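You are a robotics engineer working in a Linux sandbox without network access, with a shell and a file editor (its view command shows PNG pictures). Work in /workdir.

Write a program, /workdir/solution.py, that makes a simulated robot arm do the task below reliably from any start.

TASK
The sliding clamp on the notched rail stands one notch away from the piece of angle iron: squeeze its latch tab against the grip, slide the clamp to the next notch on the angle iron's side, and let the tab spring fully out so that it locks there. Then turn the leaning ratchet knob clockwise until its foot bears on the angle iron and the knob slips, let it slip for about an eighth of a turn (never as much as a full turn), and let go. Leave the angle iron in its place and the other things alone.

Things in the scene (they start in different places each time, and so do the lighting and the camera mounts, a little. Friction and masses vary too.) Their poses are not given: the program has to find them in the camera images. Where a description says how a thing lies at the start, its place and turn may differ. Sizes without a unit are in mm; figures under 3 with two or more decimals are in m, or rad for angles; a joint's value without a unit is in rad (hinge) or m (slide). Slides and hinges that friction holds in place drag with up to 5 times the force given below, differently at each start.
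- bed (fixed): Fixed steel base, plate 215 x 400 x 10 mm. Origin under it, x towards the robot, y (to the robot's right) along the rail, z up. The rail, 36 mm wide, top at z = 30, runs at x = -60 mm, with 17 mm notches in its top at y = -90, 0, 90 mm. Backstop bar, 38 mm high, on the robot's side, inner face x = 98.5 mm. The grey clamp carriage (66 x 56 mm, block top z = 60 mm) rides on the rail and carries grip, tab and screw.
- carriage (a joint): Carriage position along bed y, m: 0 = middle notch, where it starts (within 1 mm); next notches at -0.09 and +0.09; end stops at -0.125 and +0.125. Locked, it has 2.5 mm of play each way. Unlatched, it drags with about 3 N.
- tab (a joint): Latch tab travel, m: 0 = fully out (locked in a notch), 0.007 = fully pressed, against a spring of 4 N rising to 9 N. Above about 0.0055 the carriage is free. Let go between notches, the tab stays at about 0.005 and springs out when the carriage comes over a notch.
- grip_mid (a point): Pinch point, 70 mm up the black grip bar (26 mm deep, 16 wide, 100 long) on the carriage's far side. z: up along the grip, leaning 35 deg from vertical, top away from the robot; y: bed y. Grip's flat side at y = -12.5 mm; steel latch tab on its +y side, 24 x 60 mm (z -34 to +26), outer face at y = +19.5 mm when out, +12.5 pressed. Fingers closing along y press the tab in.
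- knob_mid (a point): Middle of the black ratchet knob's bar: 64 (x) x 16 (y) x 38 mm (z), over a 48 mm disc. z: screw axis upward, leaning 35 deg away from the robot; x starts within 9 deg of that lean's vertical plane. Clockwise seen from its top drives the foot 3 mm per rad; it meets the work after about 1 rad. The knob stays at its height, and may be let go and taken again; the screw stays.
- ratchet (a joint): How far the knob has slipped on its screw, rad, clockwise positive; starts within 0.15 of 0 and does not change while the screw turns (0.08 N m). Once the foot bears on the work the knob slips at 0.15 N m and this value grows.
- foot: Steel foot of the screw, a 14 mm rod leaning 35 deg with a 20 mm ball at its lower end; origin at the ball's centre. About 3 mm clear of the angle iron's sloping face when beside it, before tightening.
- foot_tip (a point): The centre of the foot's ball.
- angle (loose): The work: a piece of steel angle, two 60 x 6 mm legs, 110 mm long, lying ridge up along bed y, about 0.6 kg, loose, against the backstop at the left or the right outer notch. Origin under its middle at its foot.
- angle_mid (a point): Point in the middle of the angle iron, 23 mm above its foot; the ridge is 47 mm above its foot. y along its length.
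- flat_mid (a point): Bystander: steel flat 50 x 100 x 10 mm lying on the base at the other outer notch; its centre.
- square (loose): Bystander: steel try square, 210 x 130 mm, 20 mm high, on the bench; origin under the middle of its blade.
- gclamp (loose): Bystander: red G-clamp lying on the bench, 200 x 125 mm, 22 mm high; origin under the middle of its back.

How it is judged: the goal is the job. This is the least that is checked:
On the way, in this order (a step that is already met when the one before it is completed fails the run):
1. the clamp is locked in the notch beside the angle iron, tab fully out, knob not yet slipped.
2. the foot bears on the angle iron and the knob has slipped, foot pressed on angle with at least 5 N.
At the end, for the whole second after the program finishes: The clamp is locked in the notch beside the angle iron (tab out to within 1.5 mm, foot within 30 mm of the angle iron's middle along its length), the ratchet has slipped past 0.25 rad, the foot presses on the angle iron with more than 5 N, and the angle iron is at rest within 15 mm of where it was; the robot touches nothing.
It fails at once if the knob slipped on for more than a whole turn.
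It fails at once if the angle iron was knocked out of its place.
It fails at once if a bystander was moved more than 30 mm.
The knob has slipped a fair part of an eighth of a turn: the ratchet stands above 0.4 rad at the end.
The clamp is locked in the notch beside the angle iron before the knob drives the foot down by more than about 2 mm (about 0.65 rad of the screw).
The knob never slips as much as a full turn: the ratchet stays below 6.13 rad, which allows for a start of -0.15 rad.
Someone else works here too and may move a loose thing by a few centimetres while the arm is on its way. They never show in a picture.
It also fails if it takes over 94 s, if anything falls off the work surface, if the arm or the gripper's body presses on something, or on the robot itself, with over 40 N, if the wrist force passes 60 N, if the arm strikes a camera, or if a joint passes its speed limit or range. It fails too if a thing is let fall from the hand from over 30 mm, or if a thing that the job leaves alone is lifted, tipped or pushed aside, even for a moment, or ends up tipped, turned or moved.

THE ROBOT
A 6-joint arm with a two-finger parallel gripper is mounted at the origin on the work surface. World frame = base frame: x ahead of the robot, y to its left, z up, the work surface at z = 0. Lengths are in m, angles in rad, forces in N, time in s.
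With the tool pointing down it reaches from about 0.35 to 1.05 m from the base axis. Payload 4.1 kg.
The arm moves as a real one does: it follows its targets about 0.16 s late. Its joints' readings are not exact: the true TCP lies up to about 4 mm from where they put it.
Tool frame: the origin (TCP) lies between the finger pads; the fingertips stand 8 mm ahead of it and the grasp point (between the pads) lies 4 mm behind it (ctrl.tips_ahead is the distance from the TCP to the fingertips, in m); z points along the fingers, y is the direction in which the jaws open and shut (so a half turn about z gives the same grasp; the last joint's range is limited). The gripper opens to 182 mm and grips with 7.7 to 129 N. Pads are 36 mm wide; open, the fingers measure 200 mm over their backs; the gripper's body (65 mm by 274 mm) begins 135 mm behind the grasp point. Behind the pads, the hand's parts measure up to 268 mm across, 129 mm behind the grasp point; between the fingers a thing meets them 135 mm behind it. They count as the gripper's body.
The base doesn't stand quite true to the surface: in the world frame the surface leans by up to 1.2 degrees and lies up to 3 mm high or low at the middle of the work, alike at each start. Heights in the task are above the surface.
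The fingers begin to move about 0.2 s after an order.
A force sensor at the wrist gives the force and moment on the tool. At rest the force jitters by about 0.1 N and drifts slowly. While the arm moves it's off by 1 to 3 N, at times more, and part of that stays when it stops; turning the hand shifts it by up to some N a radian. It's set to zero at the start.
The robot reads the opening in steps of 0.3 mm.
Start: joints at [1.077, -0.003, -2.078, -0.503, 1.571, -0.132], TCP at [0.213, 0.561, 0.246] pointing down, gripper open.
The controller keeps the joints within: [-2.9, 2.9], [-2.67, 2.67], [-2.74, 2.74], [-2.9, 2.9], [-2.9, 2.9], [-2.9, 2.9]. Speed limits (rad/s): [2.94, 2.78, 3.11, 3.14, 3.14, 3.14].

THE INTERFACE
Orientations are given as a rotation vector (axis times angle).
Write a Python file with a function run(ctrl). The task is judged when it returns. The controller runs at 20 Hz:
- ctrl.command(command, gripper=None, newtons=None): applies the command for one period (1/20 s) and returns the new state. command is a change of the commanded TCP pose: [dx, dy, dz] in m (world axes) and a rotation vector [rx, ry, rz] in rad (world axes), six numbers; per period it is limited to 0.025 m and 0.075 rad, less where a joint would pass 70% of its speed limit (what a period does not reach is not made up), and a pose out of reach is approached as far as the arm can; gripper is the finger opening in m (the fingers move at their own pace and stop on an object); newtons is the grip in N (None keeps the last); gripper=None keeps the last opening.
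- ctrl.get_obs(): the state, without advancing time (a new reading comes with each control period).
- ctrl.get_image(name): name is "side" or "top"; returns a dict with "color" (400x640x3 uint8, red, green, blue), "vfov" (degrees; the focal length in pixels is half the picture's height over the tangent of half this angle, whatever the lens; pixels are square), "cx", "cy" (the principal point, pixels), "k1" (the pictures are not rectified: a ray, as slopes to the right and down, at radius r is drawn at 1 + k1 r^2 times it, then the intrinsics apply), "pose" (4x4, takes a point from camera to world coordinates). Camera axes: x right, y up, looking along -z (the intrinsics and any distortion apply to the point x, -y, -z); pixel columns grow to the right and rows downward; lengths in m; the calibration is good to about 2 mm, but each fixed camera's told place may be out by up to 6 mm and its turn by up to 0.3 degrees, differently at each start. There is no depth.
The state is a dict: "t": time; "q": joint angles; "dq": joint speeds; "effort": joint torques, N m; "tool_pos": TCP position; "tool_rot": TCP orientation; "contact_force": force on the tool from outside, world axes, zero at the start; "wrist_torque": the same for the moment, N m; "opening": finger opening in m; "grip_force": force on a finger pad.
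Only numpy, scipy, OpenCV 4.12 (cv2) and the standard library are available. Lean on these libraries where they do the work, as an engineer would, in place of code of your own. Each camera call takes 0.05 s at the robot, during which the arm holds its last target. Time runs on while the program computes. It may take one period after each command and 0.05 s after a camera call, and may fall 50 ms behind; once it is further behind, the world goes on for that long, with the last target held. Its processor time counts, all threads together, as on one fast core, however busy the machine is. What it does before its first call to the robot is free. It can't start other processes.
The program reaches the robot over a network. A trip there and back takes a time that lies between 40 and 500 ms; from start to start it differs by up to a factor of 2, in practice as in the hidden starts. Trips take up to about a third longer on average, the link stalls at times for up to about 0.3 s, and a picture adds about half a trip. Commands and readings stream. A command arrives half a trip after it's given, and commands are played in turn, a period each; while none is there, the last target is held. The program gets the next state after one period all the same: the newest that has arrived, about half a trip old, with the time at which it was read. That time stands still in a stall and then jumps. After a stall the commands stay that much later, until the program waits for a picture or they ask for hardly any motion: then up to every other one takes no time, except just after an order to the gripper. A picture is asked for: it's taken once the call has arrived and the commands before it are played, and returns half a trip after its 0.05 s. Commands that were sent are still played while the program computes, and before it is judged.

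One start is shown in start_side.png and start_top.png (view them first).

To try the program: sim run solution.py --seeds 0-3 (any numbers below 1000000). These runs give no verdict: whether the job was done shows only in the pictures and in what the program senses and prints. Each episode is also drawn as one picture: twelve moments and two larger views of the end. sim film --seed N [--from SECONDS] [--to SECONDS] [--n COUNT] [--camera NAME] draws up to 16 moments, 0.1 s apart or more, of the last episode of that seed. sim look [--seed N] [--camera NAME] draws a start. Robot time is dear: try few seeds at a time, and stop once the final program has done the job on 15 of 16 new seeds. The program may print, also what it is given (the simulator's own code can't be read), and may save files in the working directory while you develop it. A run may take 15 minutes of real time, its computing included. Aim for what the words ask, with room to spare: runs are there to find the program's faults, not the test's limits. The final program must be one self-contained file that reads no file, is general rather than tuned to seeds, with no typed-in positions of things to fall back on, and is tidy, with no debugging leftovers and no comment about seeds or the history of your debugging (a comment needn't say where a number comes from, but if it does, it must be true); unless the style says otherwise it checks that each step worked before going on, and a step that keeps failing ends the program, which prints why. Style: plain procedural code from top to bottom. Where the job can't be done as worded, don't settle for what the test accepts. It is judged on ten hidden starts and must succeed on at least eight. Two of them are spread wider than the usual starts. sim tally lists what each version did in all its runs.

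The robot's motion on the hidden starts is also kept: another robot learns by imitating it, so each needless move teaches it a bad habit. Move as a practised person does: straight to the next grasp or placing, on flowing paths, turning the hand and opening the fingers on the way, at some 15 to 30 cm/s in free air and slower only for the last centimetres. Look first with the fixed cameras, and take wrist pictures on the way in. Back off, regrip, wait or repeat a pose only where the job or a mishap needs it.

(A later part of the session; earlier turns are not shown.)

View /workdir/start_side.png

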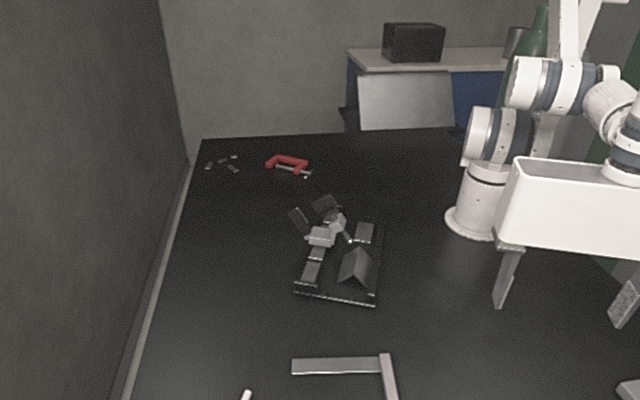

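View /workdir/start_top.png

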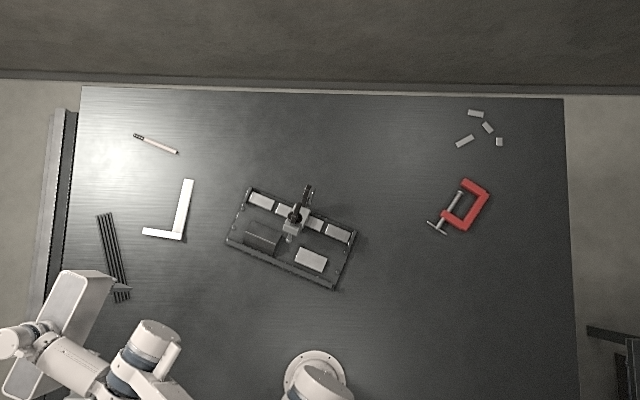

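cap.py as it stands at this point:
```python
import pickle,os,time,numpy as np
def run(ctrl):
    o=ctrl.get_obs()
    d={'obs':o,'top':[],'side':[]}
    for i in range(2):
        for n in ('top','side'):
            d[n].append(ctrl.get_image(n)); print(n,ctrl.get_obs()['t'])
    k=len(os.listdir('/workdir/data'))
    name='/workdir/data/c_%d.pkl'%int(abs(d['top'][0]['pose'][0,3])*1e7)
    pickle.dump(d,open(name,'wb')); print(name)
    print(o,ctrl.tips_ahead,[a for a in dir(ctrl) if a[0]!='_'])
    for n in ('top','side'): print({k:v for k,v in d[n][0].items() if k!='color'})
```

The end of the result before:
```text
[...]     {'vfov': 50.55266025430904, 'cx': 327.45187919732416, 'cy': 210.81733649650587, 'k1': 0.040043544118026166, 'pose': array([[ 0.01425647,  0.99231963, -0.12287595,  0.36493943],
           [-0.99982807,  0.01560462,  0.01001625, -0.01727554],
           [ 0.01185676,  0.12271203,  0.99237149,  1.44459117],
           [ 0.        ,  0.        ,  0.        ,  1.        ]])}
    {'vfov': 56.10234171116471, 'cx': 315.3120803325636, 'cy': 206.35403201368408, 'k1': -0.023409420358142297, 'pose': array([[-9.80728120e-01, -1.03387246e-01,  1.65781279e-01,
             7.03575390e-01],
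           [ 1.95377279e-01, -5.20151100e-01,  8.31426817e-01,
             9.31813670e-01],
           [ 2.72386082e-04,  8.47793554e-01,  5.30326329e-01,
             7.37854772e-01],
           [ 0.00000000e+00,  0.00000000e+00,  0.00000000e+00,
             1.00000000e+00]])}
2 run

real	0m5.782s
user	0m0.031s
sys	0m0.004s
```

```bash
cd /workdir; mv data/c_3655917.pkl data/s0.pkl; mv data/c_3649394.pkl data/s1.pkl; cat > cap.py <<'E'
import pickle
def run(ctrl):
    d={'obs':ctrl.get_obs()}
    for n in ('top','side'): d[n]=[ctrl.get_image(n)]
    pickle.dump(d,open('/workdir/data/new.pkl','wb'))
E
for s in $(seq 2 19); do sim run cap.py --seeds $s | head -1; mv data/new.pkl data/s$s.pkl; done
python3 -c "
import cv2,numpy as np,pickle
for n,sl in (('top',np.s_[110:340,170:470]),('side',np.s_[140:370,190:490])):
  t=[]
  for s in range(20):
    d=pickle.load(open(f'data/s{s}.pkl','rb'));im=cv2.resize(d[n][0]['color'][sl][...,::-1],None,fx=1.3,fy=1.3);cv2.putText(im,str(s),(5,20),0,.7,(0,255,255),2);t.append(im)
  cv2.imwrite(n+'_all.png',np.vstack([np.hstack(t[i:i+5]) for i in range(0,20,5)]))
"
```

View /workdir/top_all.png

View /workdir/side_all.png

```text
seed 2: ran (2.15 s)
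seed 3: ran (2.36 s)
seed 4: ran (2.3 s)
seed 5: ran (2.26 s)
seed 6: ran (2.11 s)
seed 7: ran (1.98 s)
seed 8: ran (2.21 s)
seed 9: ran (2.39 s)
seed 10: ran (2.1 s)
seed 11: ran (2.37 s)
seed 12: ran (2.07 s)
seed 13: ran (2.3 s)
seed 14: ran (2.37 s)
seed 15: ran (2.07 s)
seed 16: ran (1.97 s)
seed 17: ran (2.22 s)
seed 18: ran (2.06 s)
seed 19: ran (2.01 s)
```

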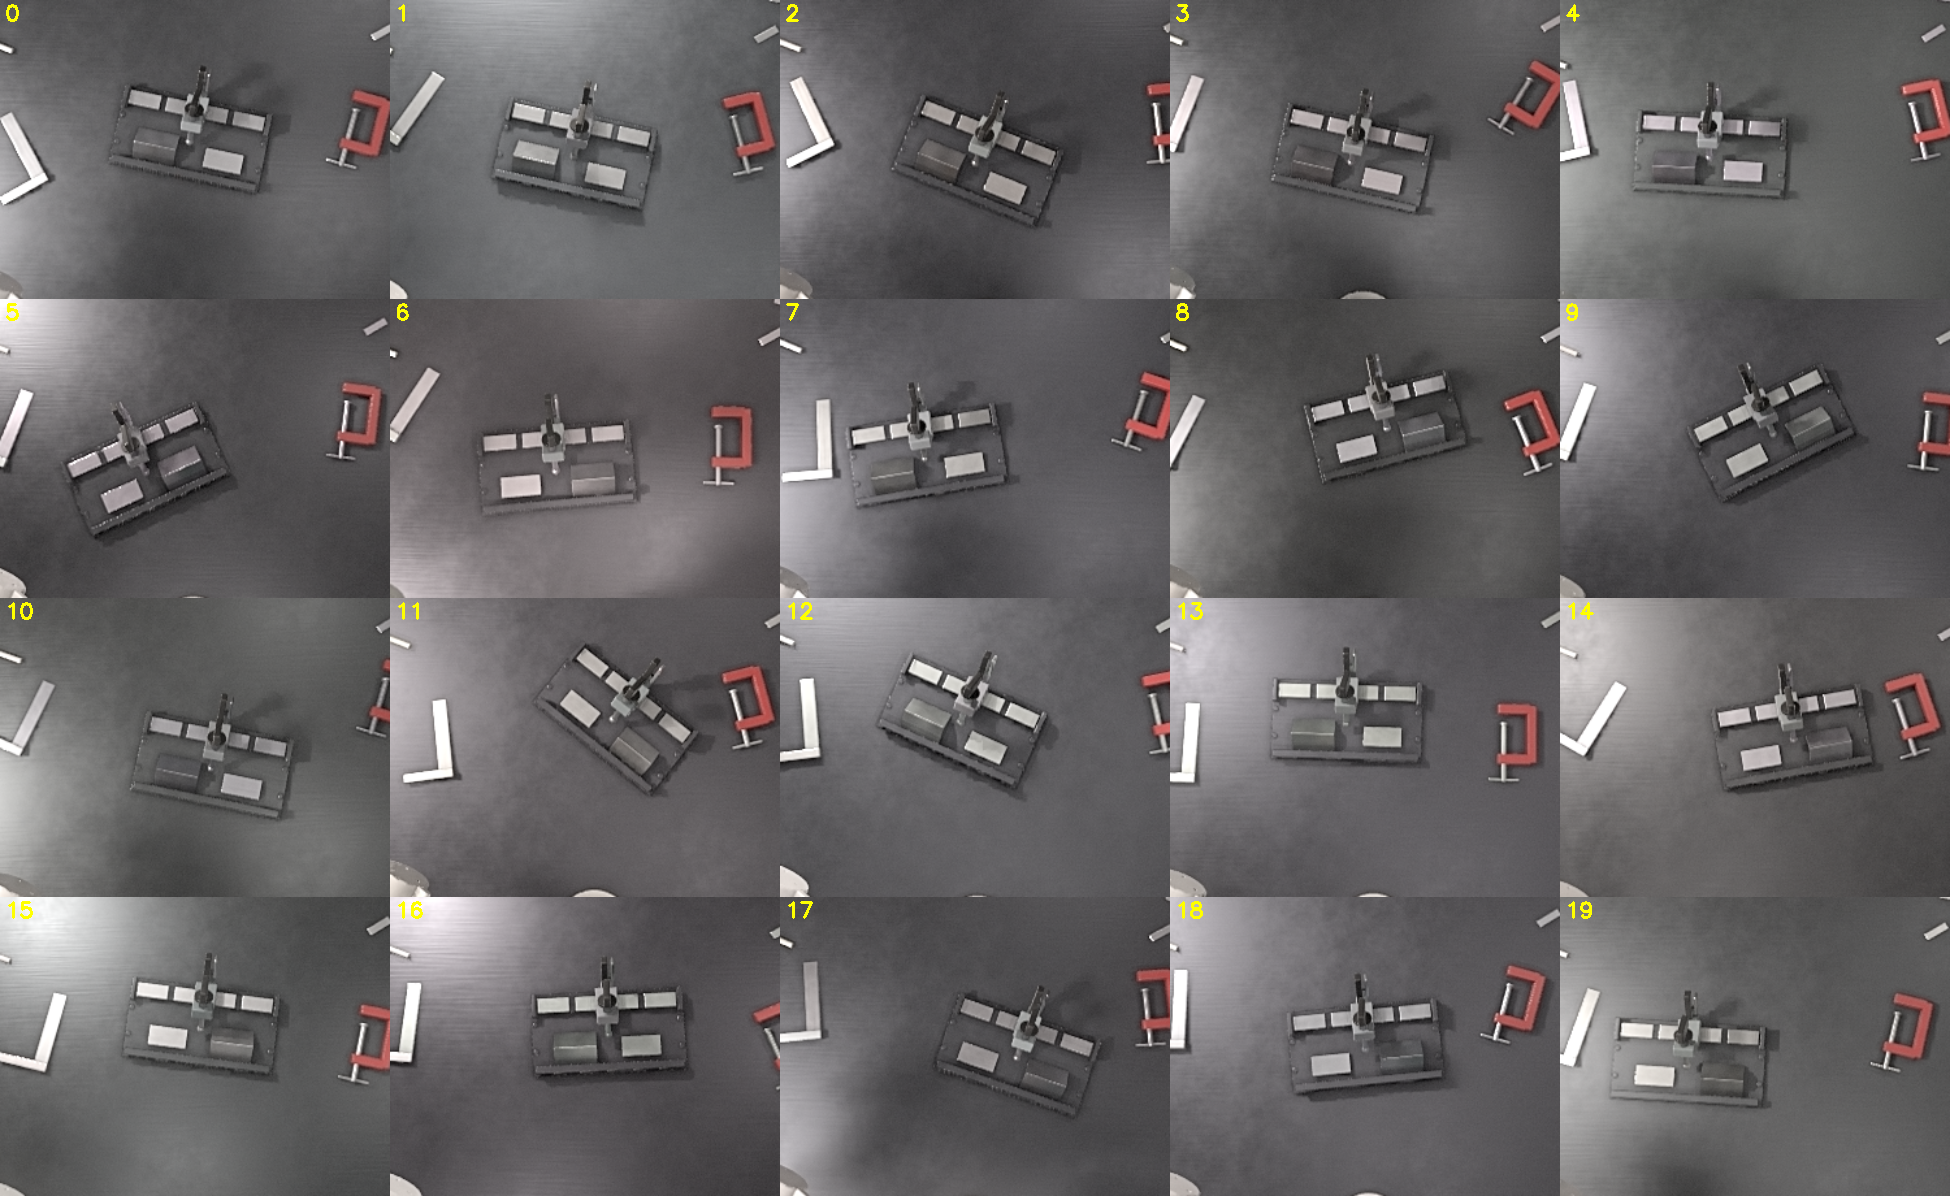

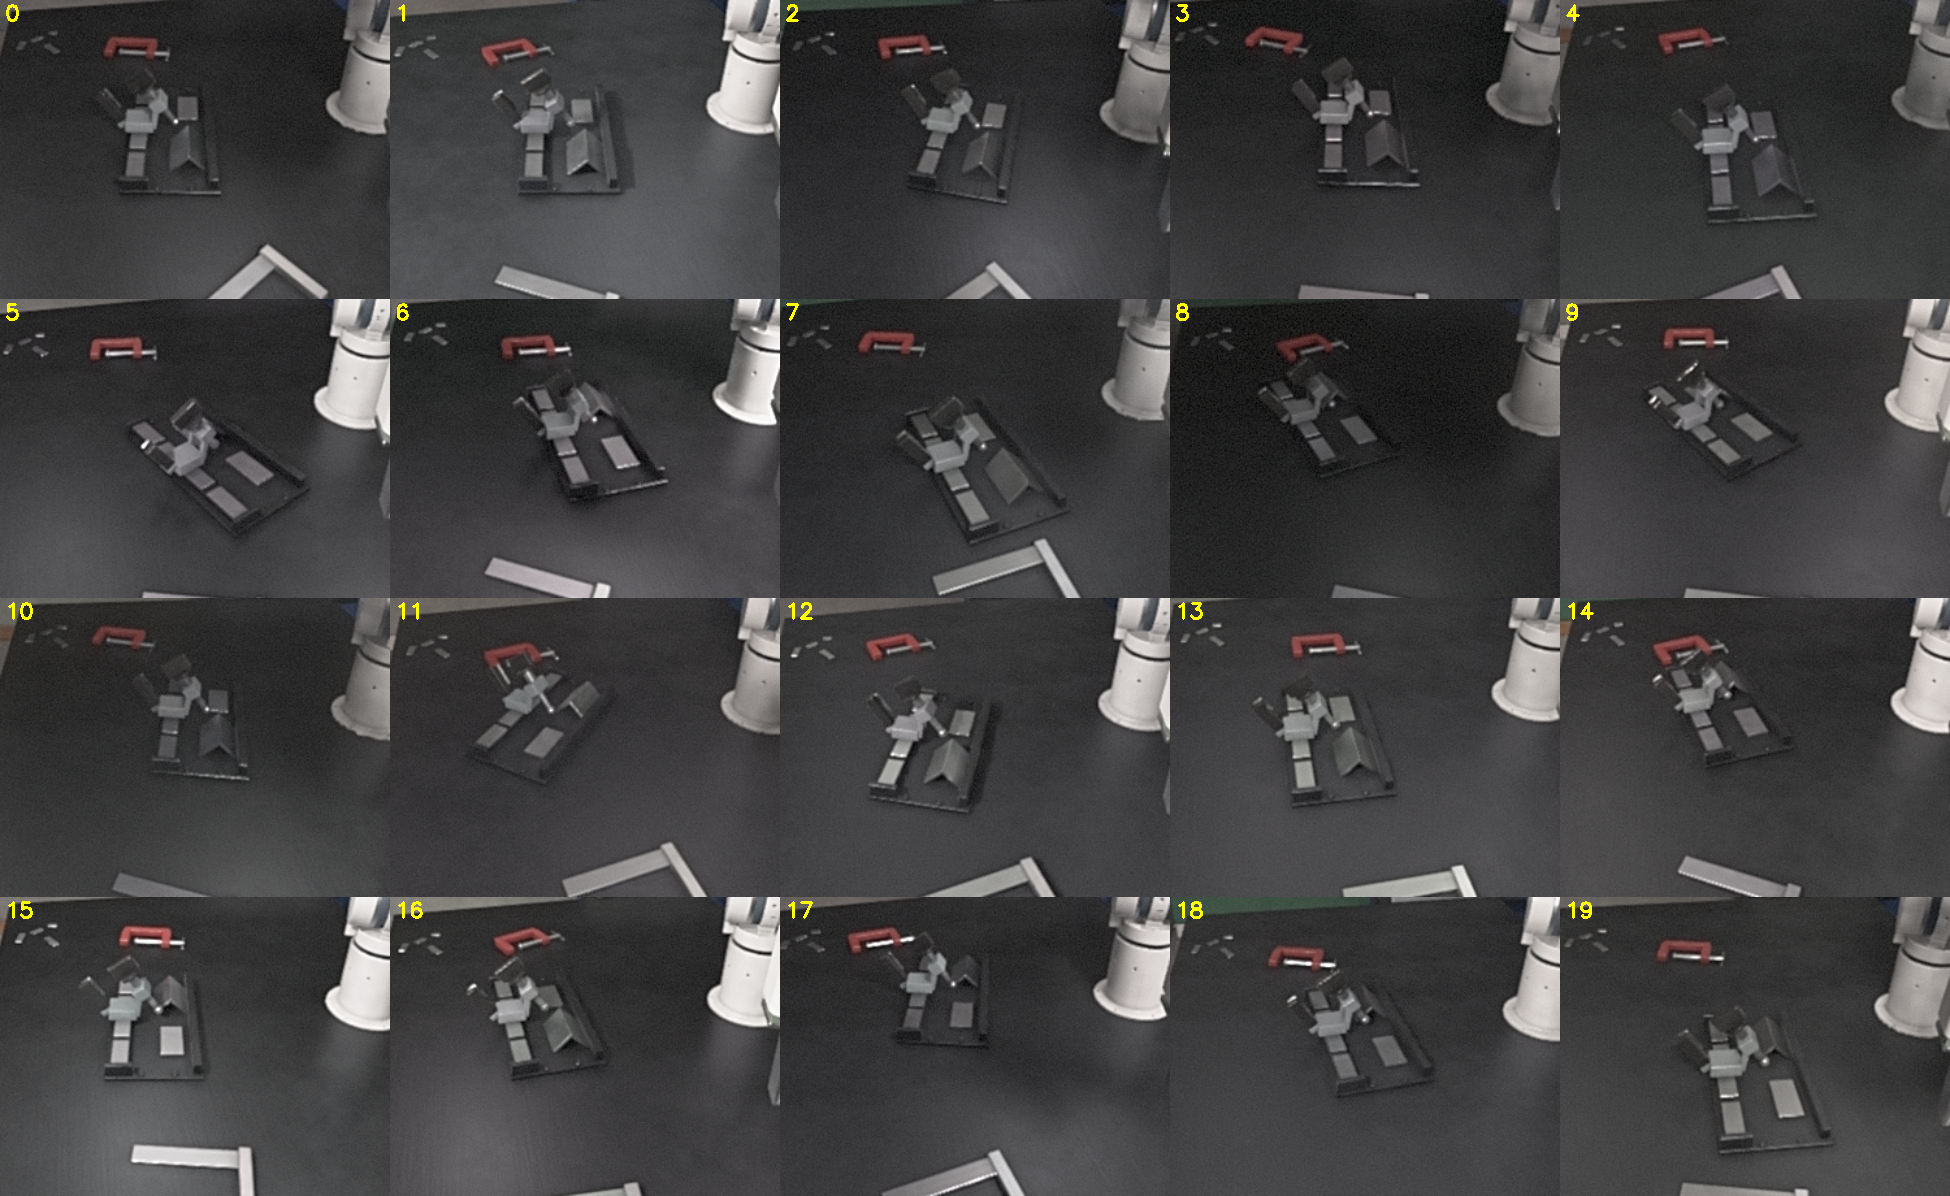

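```bash
cd /workdir; cat > v0.py <<'E'
import cv2,numpy as np,pickle,time
from scipy.optimize import minimize
from scipy.ndimage import map_coordinates
def project(im,P):
    T=im['pose'];c=(P-T[:3,3])@T[:3,:3]
    s=np.stack([c[...,0],-c[...,1]],-1)/-c[...,2:]
    s=s*(1+im['k1']*(s**2).sum(-1,keepdims=True))
    f=200/np.tan(np.radians(im['vfov']/2))
    return s*f+[im['cx'],im['cy']]
def Rz(a): return np.array([[np.cos(a),-np.sin(a),0],[np.sin(a),np.cos(a),0],[0,0,1]])
def b2w(p,P): return P@Rz(p[2]+np.pi).T+[p[0],p[1],0]
def gray(im): return cv2.cvtColor(im['color'],cv2.COLOR_RGB2GRAY).astype('f4')
def samp(im,P,g=None):
    uv=project(im,P).astype('f4');return cv2.remap(gray(im) if g is None else g,uv[...,0],uv[...,1],cv2.INTER_CUBIC)
def coarse(im):
    r=.004
    X,Y=np.meshgrid(np.arange(.1,1.1,r),np.arange(-.6,.6,r),indexing='ij')
    g=np.log(samp(im,np.dstack([X,Y,X*0+.03])).clip(0)+10)
    u,v=np.meshgrid(np.arange(-50,51)*r,np.arange(-50,51)*r,indexing='ij');best=(-9,)
    for a in np.radians(np.arange(-60,61,3)):
        x=u*np.cos(a)+v*np.sin(a);y=abs(-u*np.sin(a)+v*np.cos(a))
        on=(abs(x)<.018)&(((y>.03)&(y<.0815))|((y>.0985)&(y<.17)))
        off=(abs(x)<.032)&(y>.035)&(y<.185)&~on
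        k=(on/on.sum()-off/off.sum()).astype('f4')
        s=cv2.filter2D(g,-1,k);i=np.unravel_index(s.argmax(),s.shape)
        if s[i]>best[0]:best=(s[i],X[i]-.06*np.cos(a),Y[i]-.06*np.sin(a),a)
    return best
def load(s): return pickle.load(open(f'data/s{s}.pkl','rb'))
def edges():
    P=[];N=[]
    for sg in (-1,1):
        for y in np.r_[np.arange(.045,.078,.004),np.arange(.103,.16,.004)]:
            for n in(-1,1):P.append([-.06+n*.018,sg*y,.03]);N.append([n,0,0])
        for x in np.arange(-.074,-.045,.004):
            P.append([x,sg*.0815,.03]);N.append([0,sg,0]);P.append([x,sg*.0985,.03]);N.append([0,-sg,0])
    return np.array(P),np.array(N)
def refine(im,p):
    P,N=edges();g=gray(im);d=.002 
    def f(q):
        q=p+q*[.001,.001,.01]
        a=project(im,b2w(q,P-d*N));b=project(im,b2w(q,P+d*N))
        return -(map_coordinates(g,a.T[::-1],order=1)-map_coordinates(g,b.T[::-1],order=1)).mean()
    r=minimize(f,np.zeros(3),method='Nelder-Mead',options=dict(initial_simplex=np.vstack([np.zeros(3),2*np.eye(3)]),xatol=.02));return p+r.x*[.001,.001,.01],-r.fun
if __name__=='__main__':
    out={};acc=[]
    for s in range(20):
        d=load(s);im=d['top'][0];t=time.time();c=coarse(im);p,sc=refine(im,np.array(c[1:]));out[s]=p
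        print(s,np.round(c,3),p.round(4),round(sc,1),time.time()-t)
        X,Y=np.meshgrid(np.arange(-.2,.13,.0005),np.arange(-.22,.22,.0005),indexing='ij')
        acc.append(samp(im,b2w(p,np.dstack([X,Y,X*0+.03]))))
    pickle.dump(out,open('poses.pkl','wb'))
    cv2.imwrite('z.png',cv2.resize(np.mean(acc,0)*1.3,None,fx=2,fy=2))
E
python3 v0.py
```

View /workdir/z.png

```text
0 [ 0.801  0.533  0.012 -0.209] [ 0.5355  0.0126 -0.1985] 83.8 0.9426248073577881
1 [ 0.73   0.497  0.016 -0.209] [ 0.4992  0.0173 -0.2039] 93.3 0.7831552028656006
2 [ 0.899  0.472  0.022 -0.367] [ 0.4721  0.0204 -0.3819] 88.1 0.738394021987915
3 [ 0.864  0.457  0.028 -0.209] [ 0.4589  0.0278 -0.2065] 91.1 0.8135135173797607
4 [ 0.717  0.512  0.114 -0.105] [ 0.5143  0.1136 -0.0852] 89.2 0.7316746711730957
5 [0.895 0.445 0.132 0.419] [0.4466 0.1328 0.415 ] 94.3 0.7381677627563477
6 [0.793 0.472 0.066 0.105] [0.4732 0.0668 0.1031] 90.9 0.7037258148193359
7 [0.779 0.489 0.152 0.209] [0.4899 0.1521 0.1891] 96.3 0.71840500831604
8 [ 1.072  0.566 -0.044  0.262] [ 0.5667 -0.0441  0.2698] 102.1 0.7138593196868896
9 [ 1.048  0.567 -0.015  0.471] [ 0.5675 -0.0161  0.4712] 99.4 0.7262790203094482
10 [ 0.655  0.461 -0.012 -0.209] [ 0.4614 -0.0116 -0.2292] 75.8 0.7641723155975342
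11 [ 0.907  0.557 -0.066 -0.681] [ 0.5555 -0.0662 -0.683 ] 94.7 0.7760176658630371
12 [ 0.98   0.565  0.048 -0.419] [ 0.5644  0.0487 -0.4155] 118.6 0.699629545211792
13 [ 0.735  0.572  0.067 -0.052] [ 0.5729  0.0679 -0.0472] 101.3 0.6847505569458008
14 [ 0.886  0.549 -0.065  0.157] [ 0.5501 -0.0667  0.1786] 104.6 0.6875088214874268
15 [ 0.85   0.573 -0.015 -0.157] [ 0.5737 -0.0128 -0.1567] 110.4 0.696392297744751
16 [ 0.998  0.552 -0.039  0.052] [ 0.5537 -0.0377  0.0457] 101.3 0.6777098178863525
17 [ 0.8    0.479 -0.109 -0.314] [ 0.4798 -0.1109 -0.3114] 75.2 0.6793601512908936
18 [0.756 0.496 0.006 0.105] [0.4978 0.0054 0.0778] 92.7 0.708214521408081
19 [ 0.633  0.48   0.175 -0.052] [ 0.4802  0.1747 -0.0603] 86.2 0.6758544445037842
[ WARN:0@23.863] global loadsave.cpp:1063 imwrite_ Unsupported depth image for selected encoder is fallbacked to CV_8U.
```

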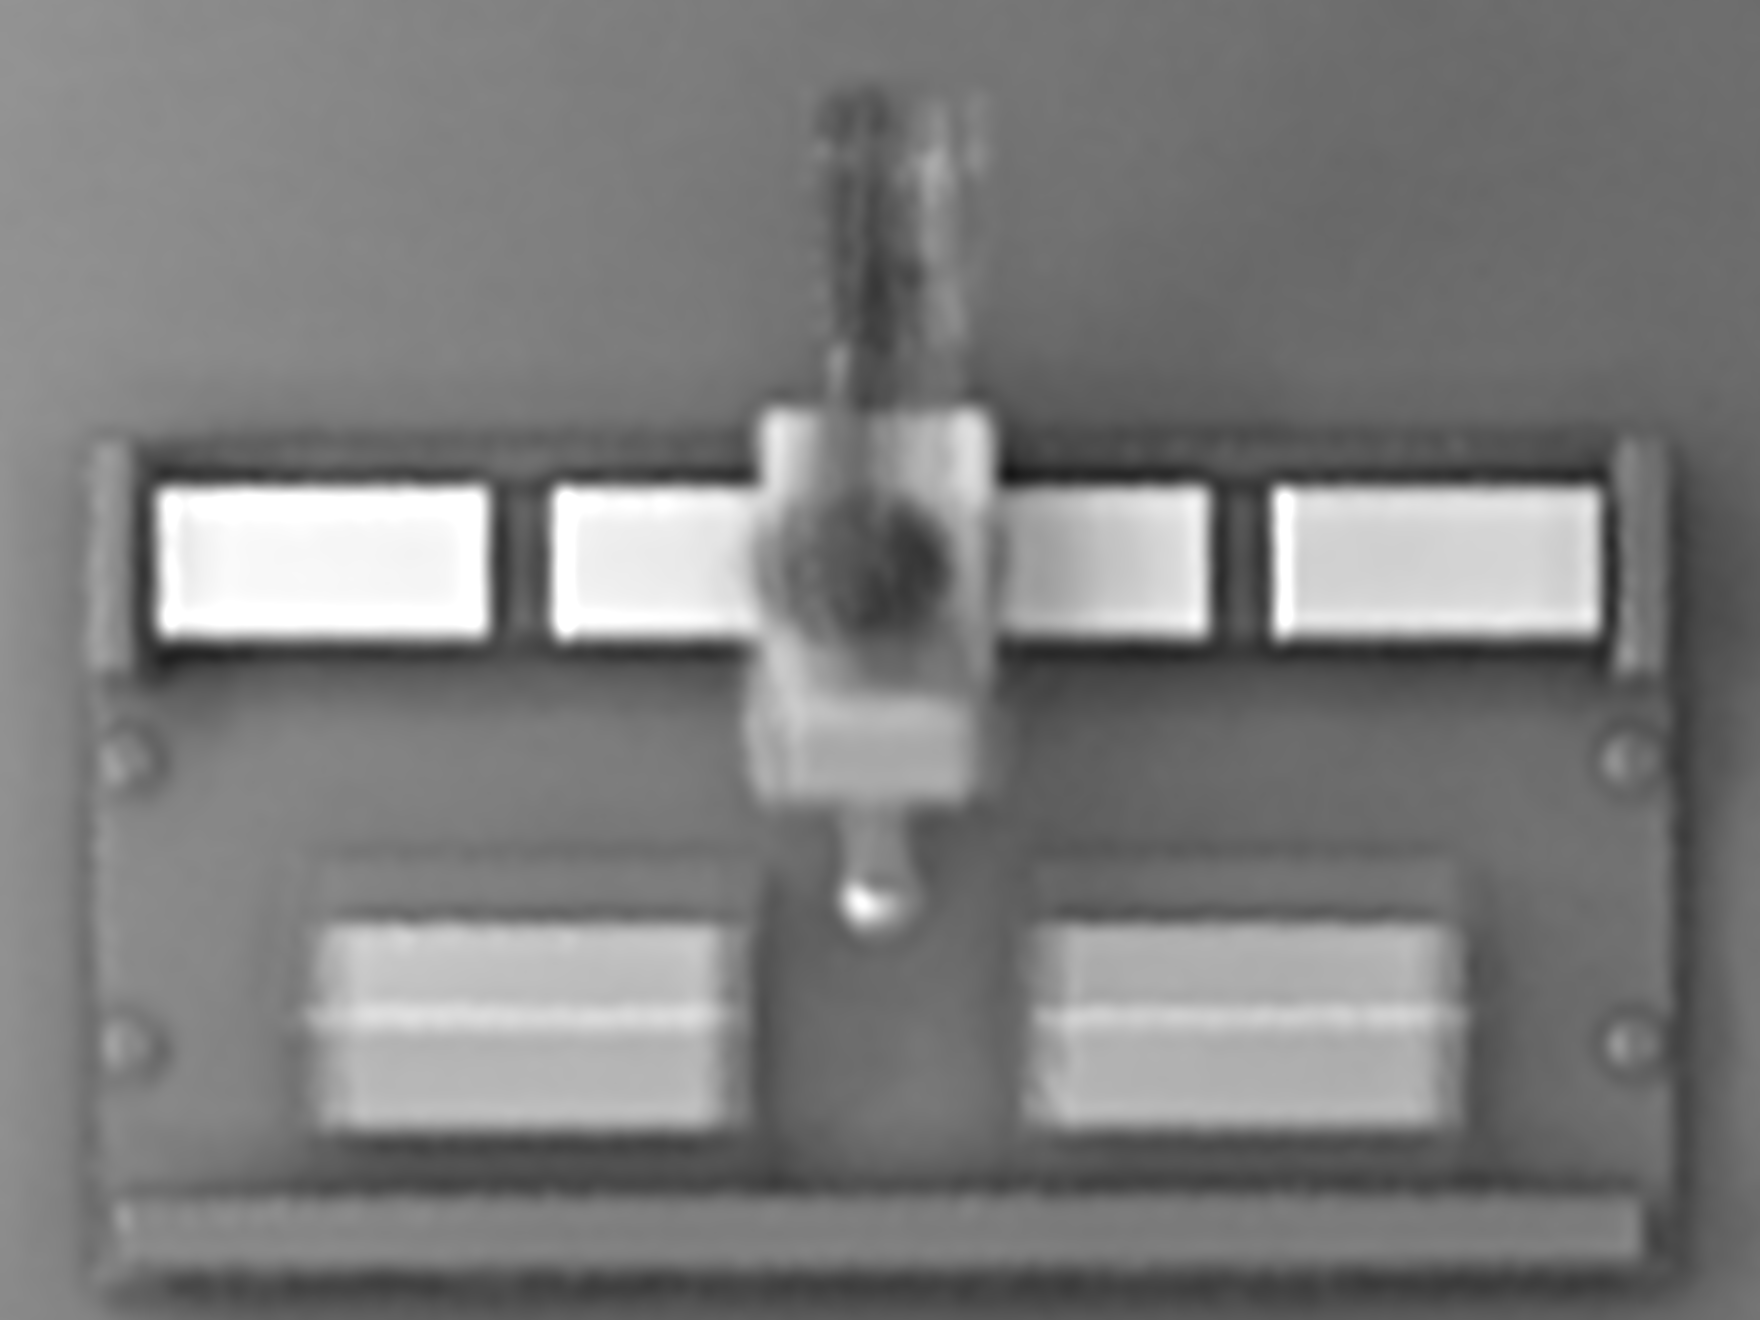

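```bash
cd /workdir; cat > v1.py <<'E'
from v0 import *
poses=pickle.load(open('poses.pkl','rb'))
def sedges():
    P=[];N=[]
    for y in np.r_[np.arange(.045,.078,.004),np.arange(.103,.16,.004)]:
        for n in(-1,1):P.append([-.06+n*.018,-y,.03]);N.append([n,0,0])
    for x in np.arange(-.074,-.045,.002):
        P.append([x,-.0815,.03]);N.append([0,-1,0]);P.append([x,-.0985,.03]);N.append([0,1,0])
    return np.array(P),np.array(N)
P,N=sedges();acc={0:[],1:[]};sp={}
for s in range(20):
    im=load(s)['side'][0];g=np.log(cv2.GaussianBlur(gray(im),(0,0),.6)+5);p=poses[s];best=(-9,)
    for dx in np.arange(-.02,.02,.0007):
      for dy in np.arange(-.025,.025,.001):
        q=p+[dx,dy,0];a=project(im,b2w(q,P-.0025*N));b=project(im,b2w(q,P+.0025*N))
        sc=(map_coordinates(g,a.T[::-1],order=1)-map_coordinates(g,b.T[::-1],order=1)).mean()
        if sc>best[0]:best=(sc,dx,dy)
    print(s,np.round(np.array(best)*1000,1));q=p+[best[1],best[2],0];sp[s]=q
    Z,X=np.meshgrid(np.arange(.22,-.01,-.00025),np.arange(-.2,.08,.00025),indexing='ij')
    acc[0].append(samp(im,b2w(q,np.dstack([X,X*0-.008,Z]))))
pickle.dump(sp,open('sposes.pkl','wb'))
def grid(o):
    o=cv2.cvtColor((255*(o.clip(0)/160).clip(0,1)**.7).astype('u1'),cv2.COLOR_GRAY2BGR)
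    for x in range(-200,80,20):cv2.line(o,((x+200)*4,0),((x+200)*4,2000),(0,160,0));cv2.putText(o,str(x),((x+200)*4,12),0,.45,(0,255,255))
    for z in range(0,220,20):cv2.line(o,(0,(220-z)*4),(2000,(220-z)*4),(0,160,0));cv2.putText(o,str(z),(0,(220-z)*4),0,.45,(0,255,255))
    return o
cv2.imwrite('z.png',np.hstack([grid(np.mean([acc[0][i] for i in ii],0)) for ii in ([0,1,2,3,10,12,15,17],[4,7,13,19,6,18])]))
E
python3 v1.py
```

View /workdir/z.png

```text
0 [500.7  -1.1   4. ]
1 [ 4.983e+02  3.000e-01 -9.000e+00]
2 [472.   1.   4.]
3 [554.5   1.7   8. ]
4 [515.4   2.4   1. ]
5 [433.4  -2.5  -2. ]
6 [507.4  -1.8   5. ]
7 [561.7   1.    1. ]
8 [458.   -3.9  -6. ]
9 [396.4  -3.2   9. ]
10 [339.4   6.6   6. ]
11 [293.9  13.6  -3. ]
12 [601.6   2.4  -6. ]
13 [590.5 -10.9  -9. ]
14 [413.7   4.5  -6. ]
15 [587.8  -1.8  -1. ]
16 [540.4   6.6   0. ]
17 [359.9   4.5 -10. ]
18 [405.   -2.5   4. ]
19 [588.6   2.4  -7. ]
```

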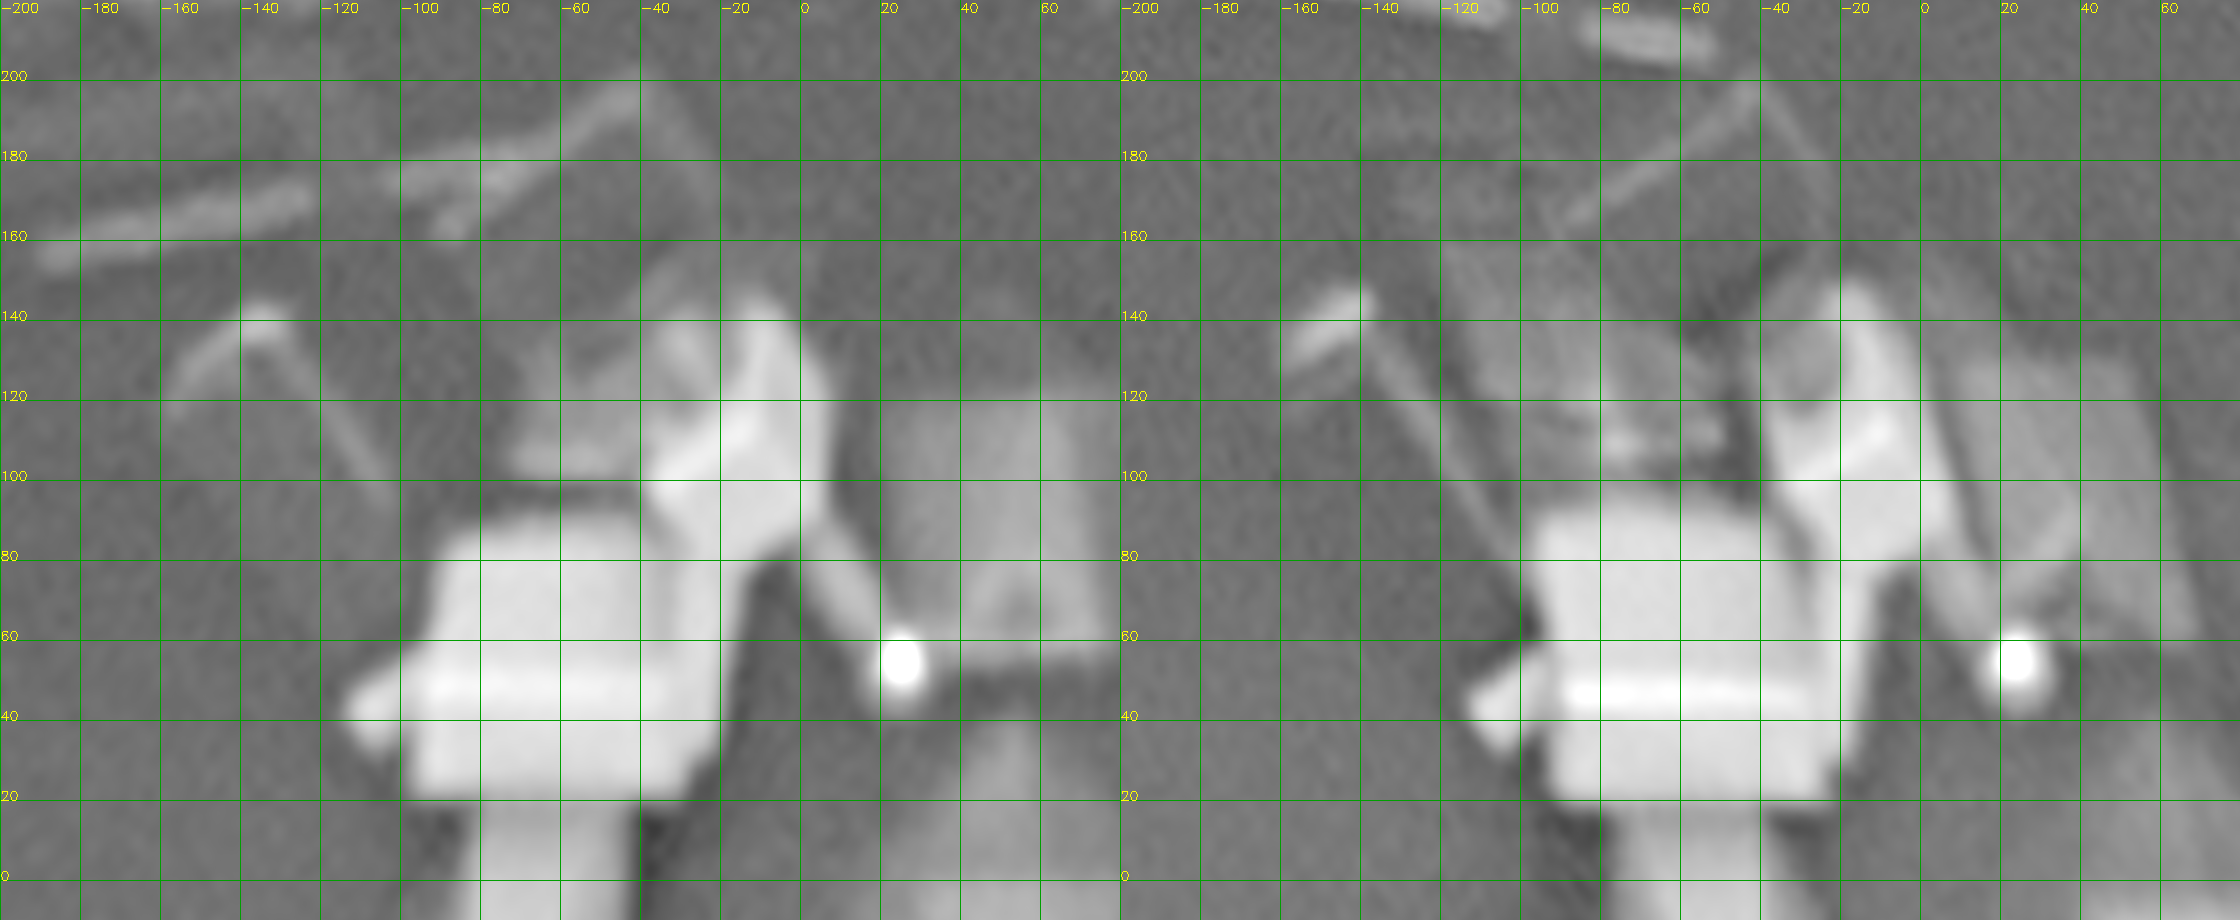

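```bash
cd /workdir; cat > v2.py <<'E'
from v0 import *
import itertools
poses=pickle.load(open('poses.pkl','rb'));sp=pickle.load(open('sposes.pkl','rb'))
c,s_=np.cos(np.radians(35)),np.sin(np.radians(35))
L=np.array([[c,0,-s_],[0,1,0],[s_,0,c]])
def box(cen,h,R=np.eye(3)):
    V=np.array(list(itertools.product((-1,1),repeat=3)));E=[]
    for a,b in itertools.combinations(V,2):
        if (a!=b).sum()==1:E.append([(np.array(cen)+R@(a*h))/1e3,(np.array(cen)+R@(b*h))/1e3])
    return E
G=np.array([-131,0,102.]);K=np.array([-56.3,0,158.5])
E=box(K,[32,8,19],L)+box(G+L@[0,0,-20],[13,8,50],L)+box([-60,0,45],[33,28,15])+box([-60,-140,29],[18,41,1])+box([-60,140,29],[18,41,1])
t=[]
for n,pp,ss in(('side',sp,(1,3,12,4,7)),('top',poses,(1,3,12,4,7)),('side',sp,(5,9,15,19,13)),('top',poses,(5,9,15,19,13))):
  for s in ss:
    im=load(s)[n][0];u=project(im,b2w(pp[s],np.array([-.075,0,.11]))).round().astype(int)-[35,35]
    o=cv2.resize(im['color'][u[1]:u[1]+70,u[0]:u[0]+70,::-1],None,fx=6,fy=6,interpolation=cv2.INTER_CUBIC);o=(255*(o/(150. if n=='side' else 220.)).clip(0,1)**.8).astype('u1')
    for e in E:
        a,b=((project(im,b2w(pp[s],np.array(e)))-u+.5)*6-.5).round().astype(int)
        for w in (a,b):cv2.circle(o,tuple(map(int,w)),2,(0,0,255),-1)
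    t.append(o)
cv2.imwrite('z.png',np.vstack([np.hstack(t[i:i+5]) for i in range(0,20,5)]))
E
python3 v2.py
```

View /workdir/z.png

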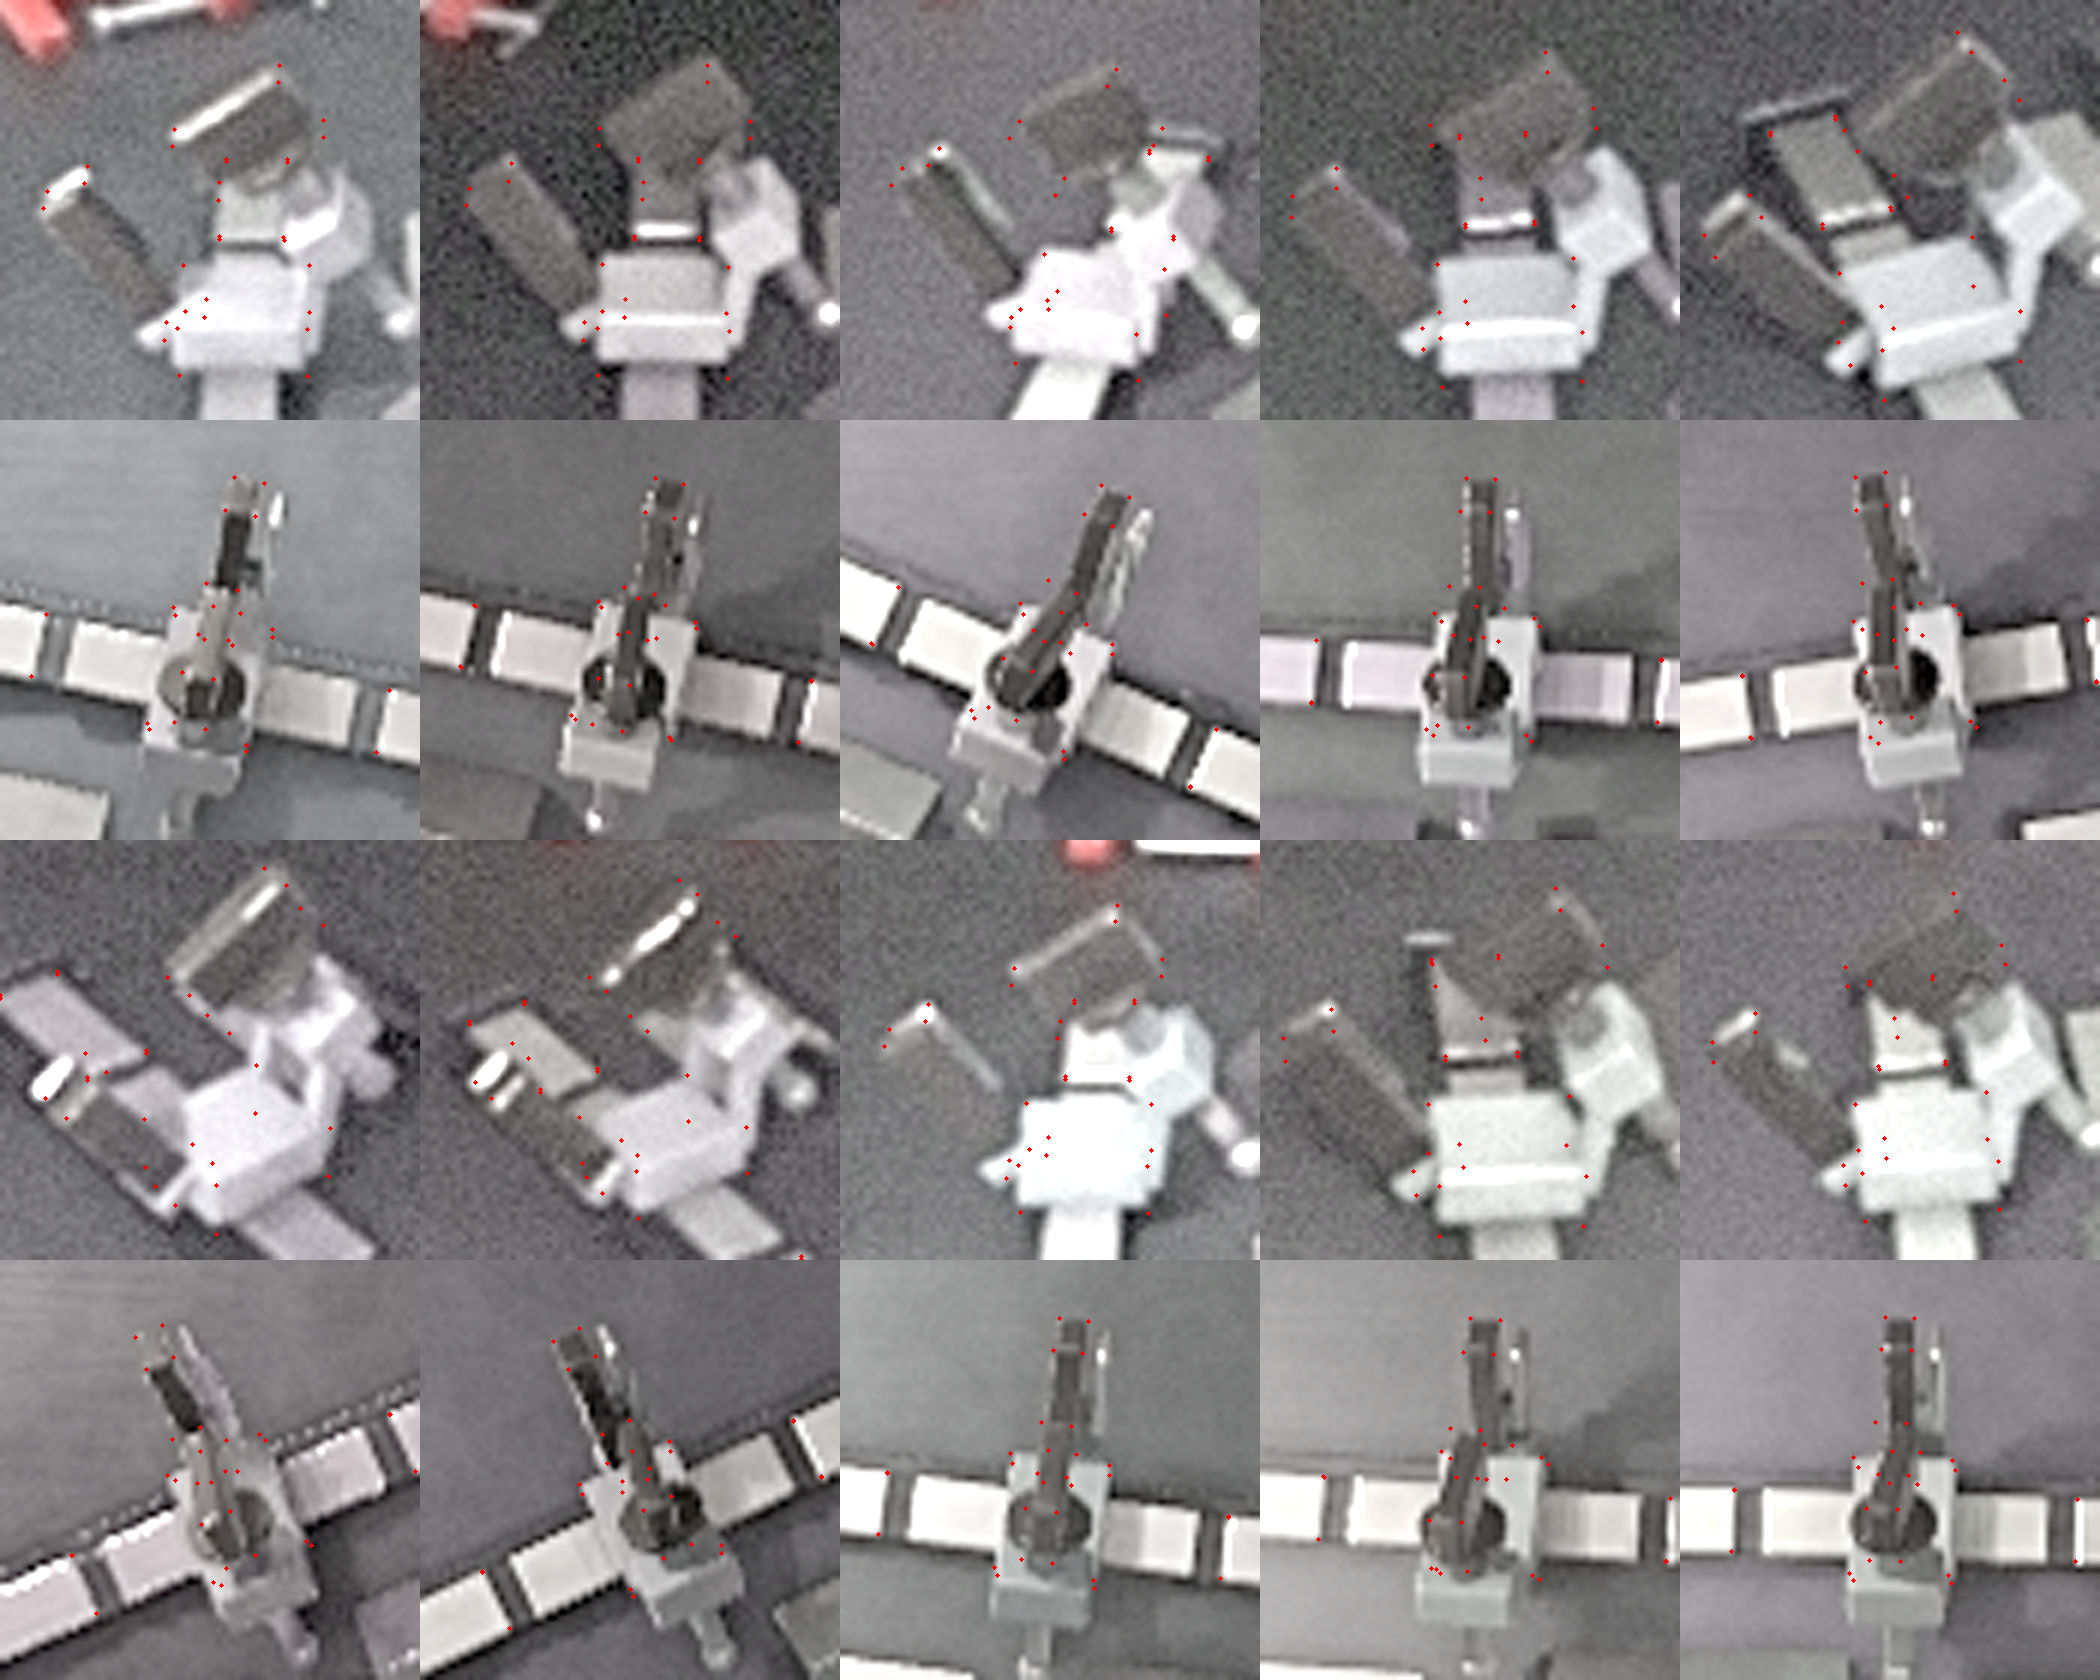

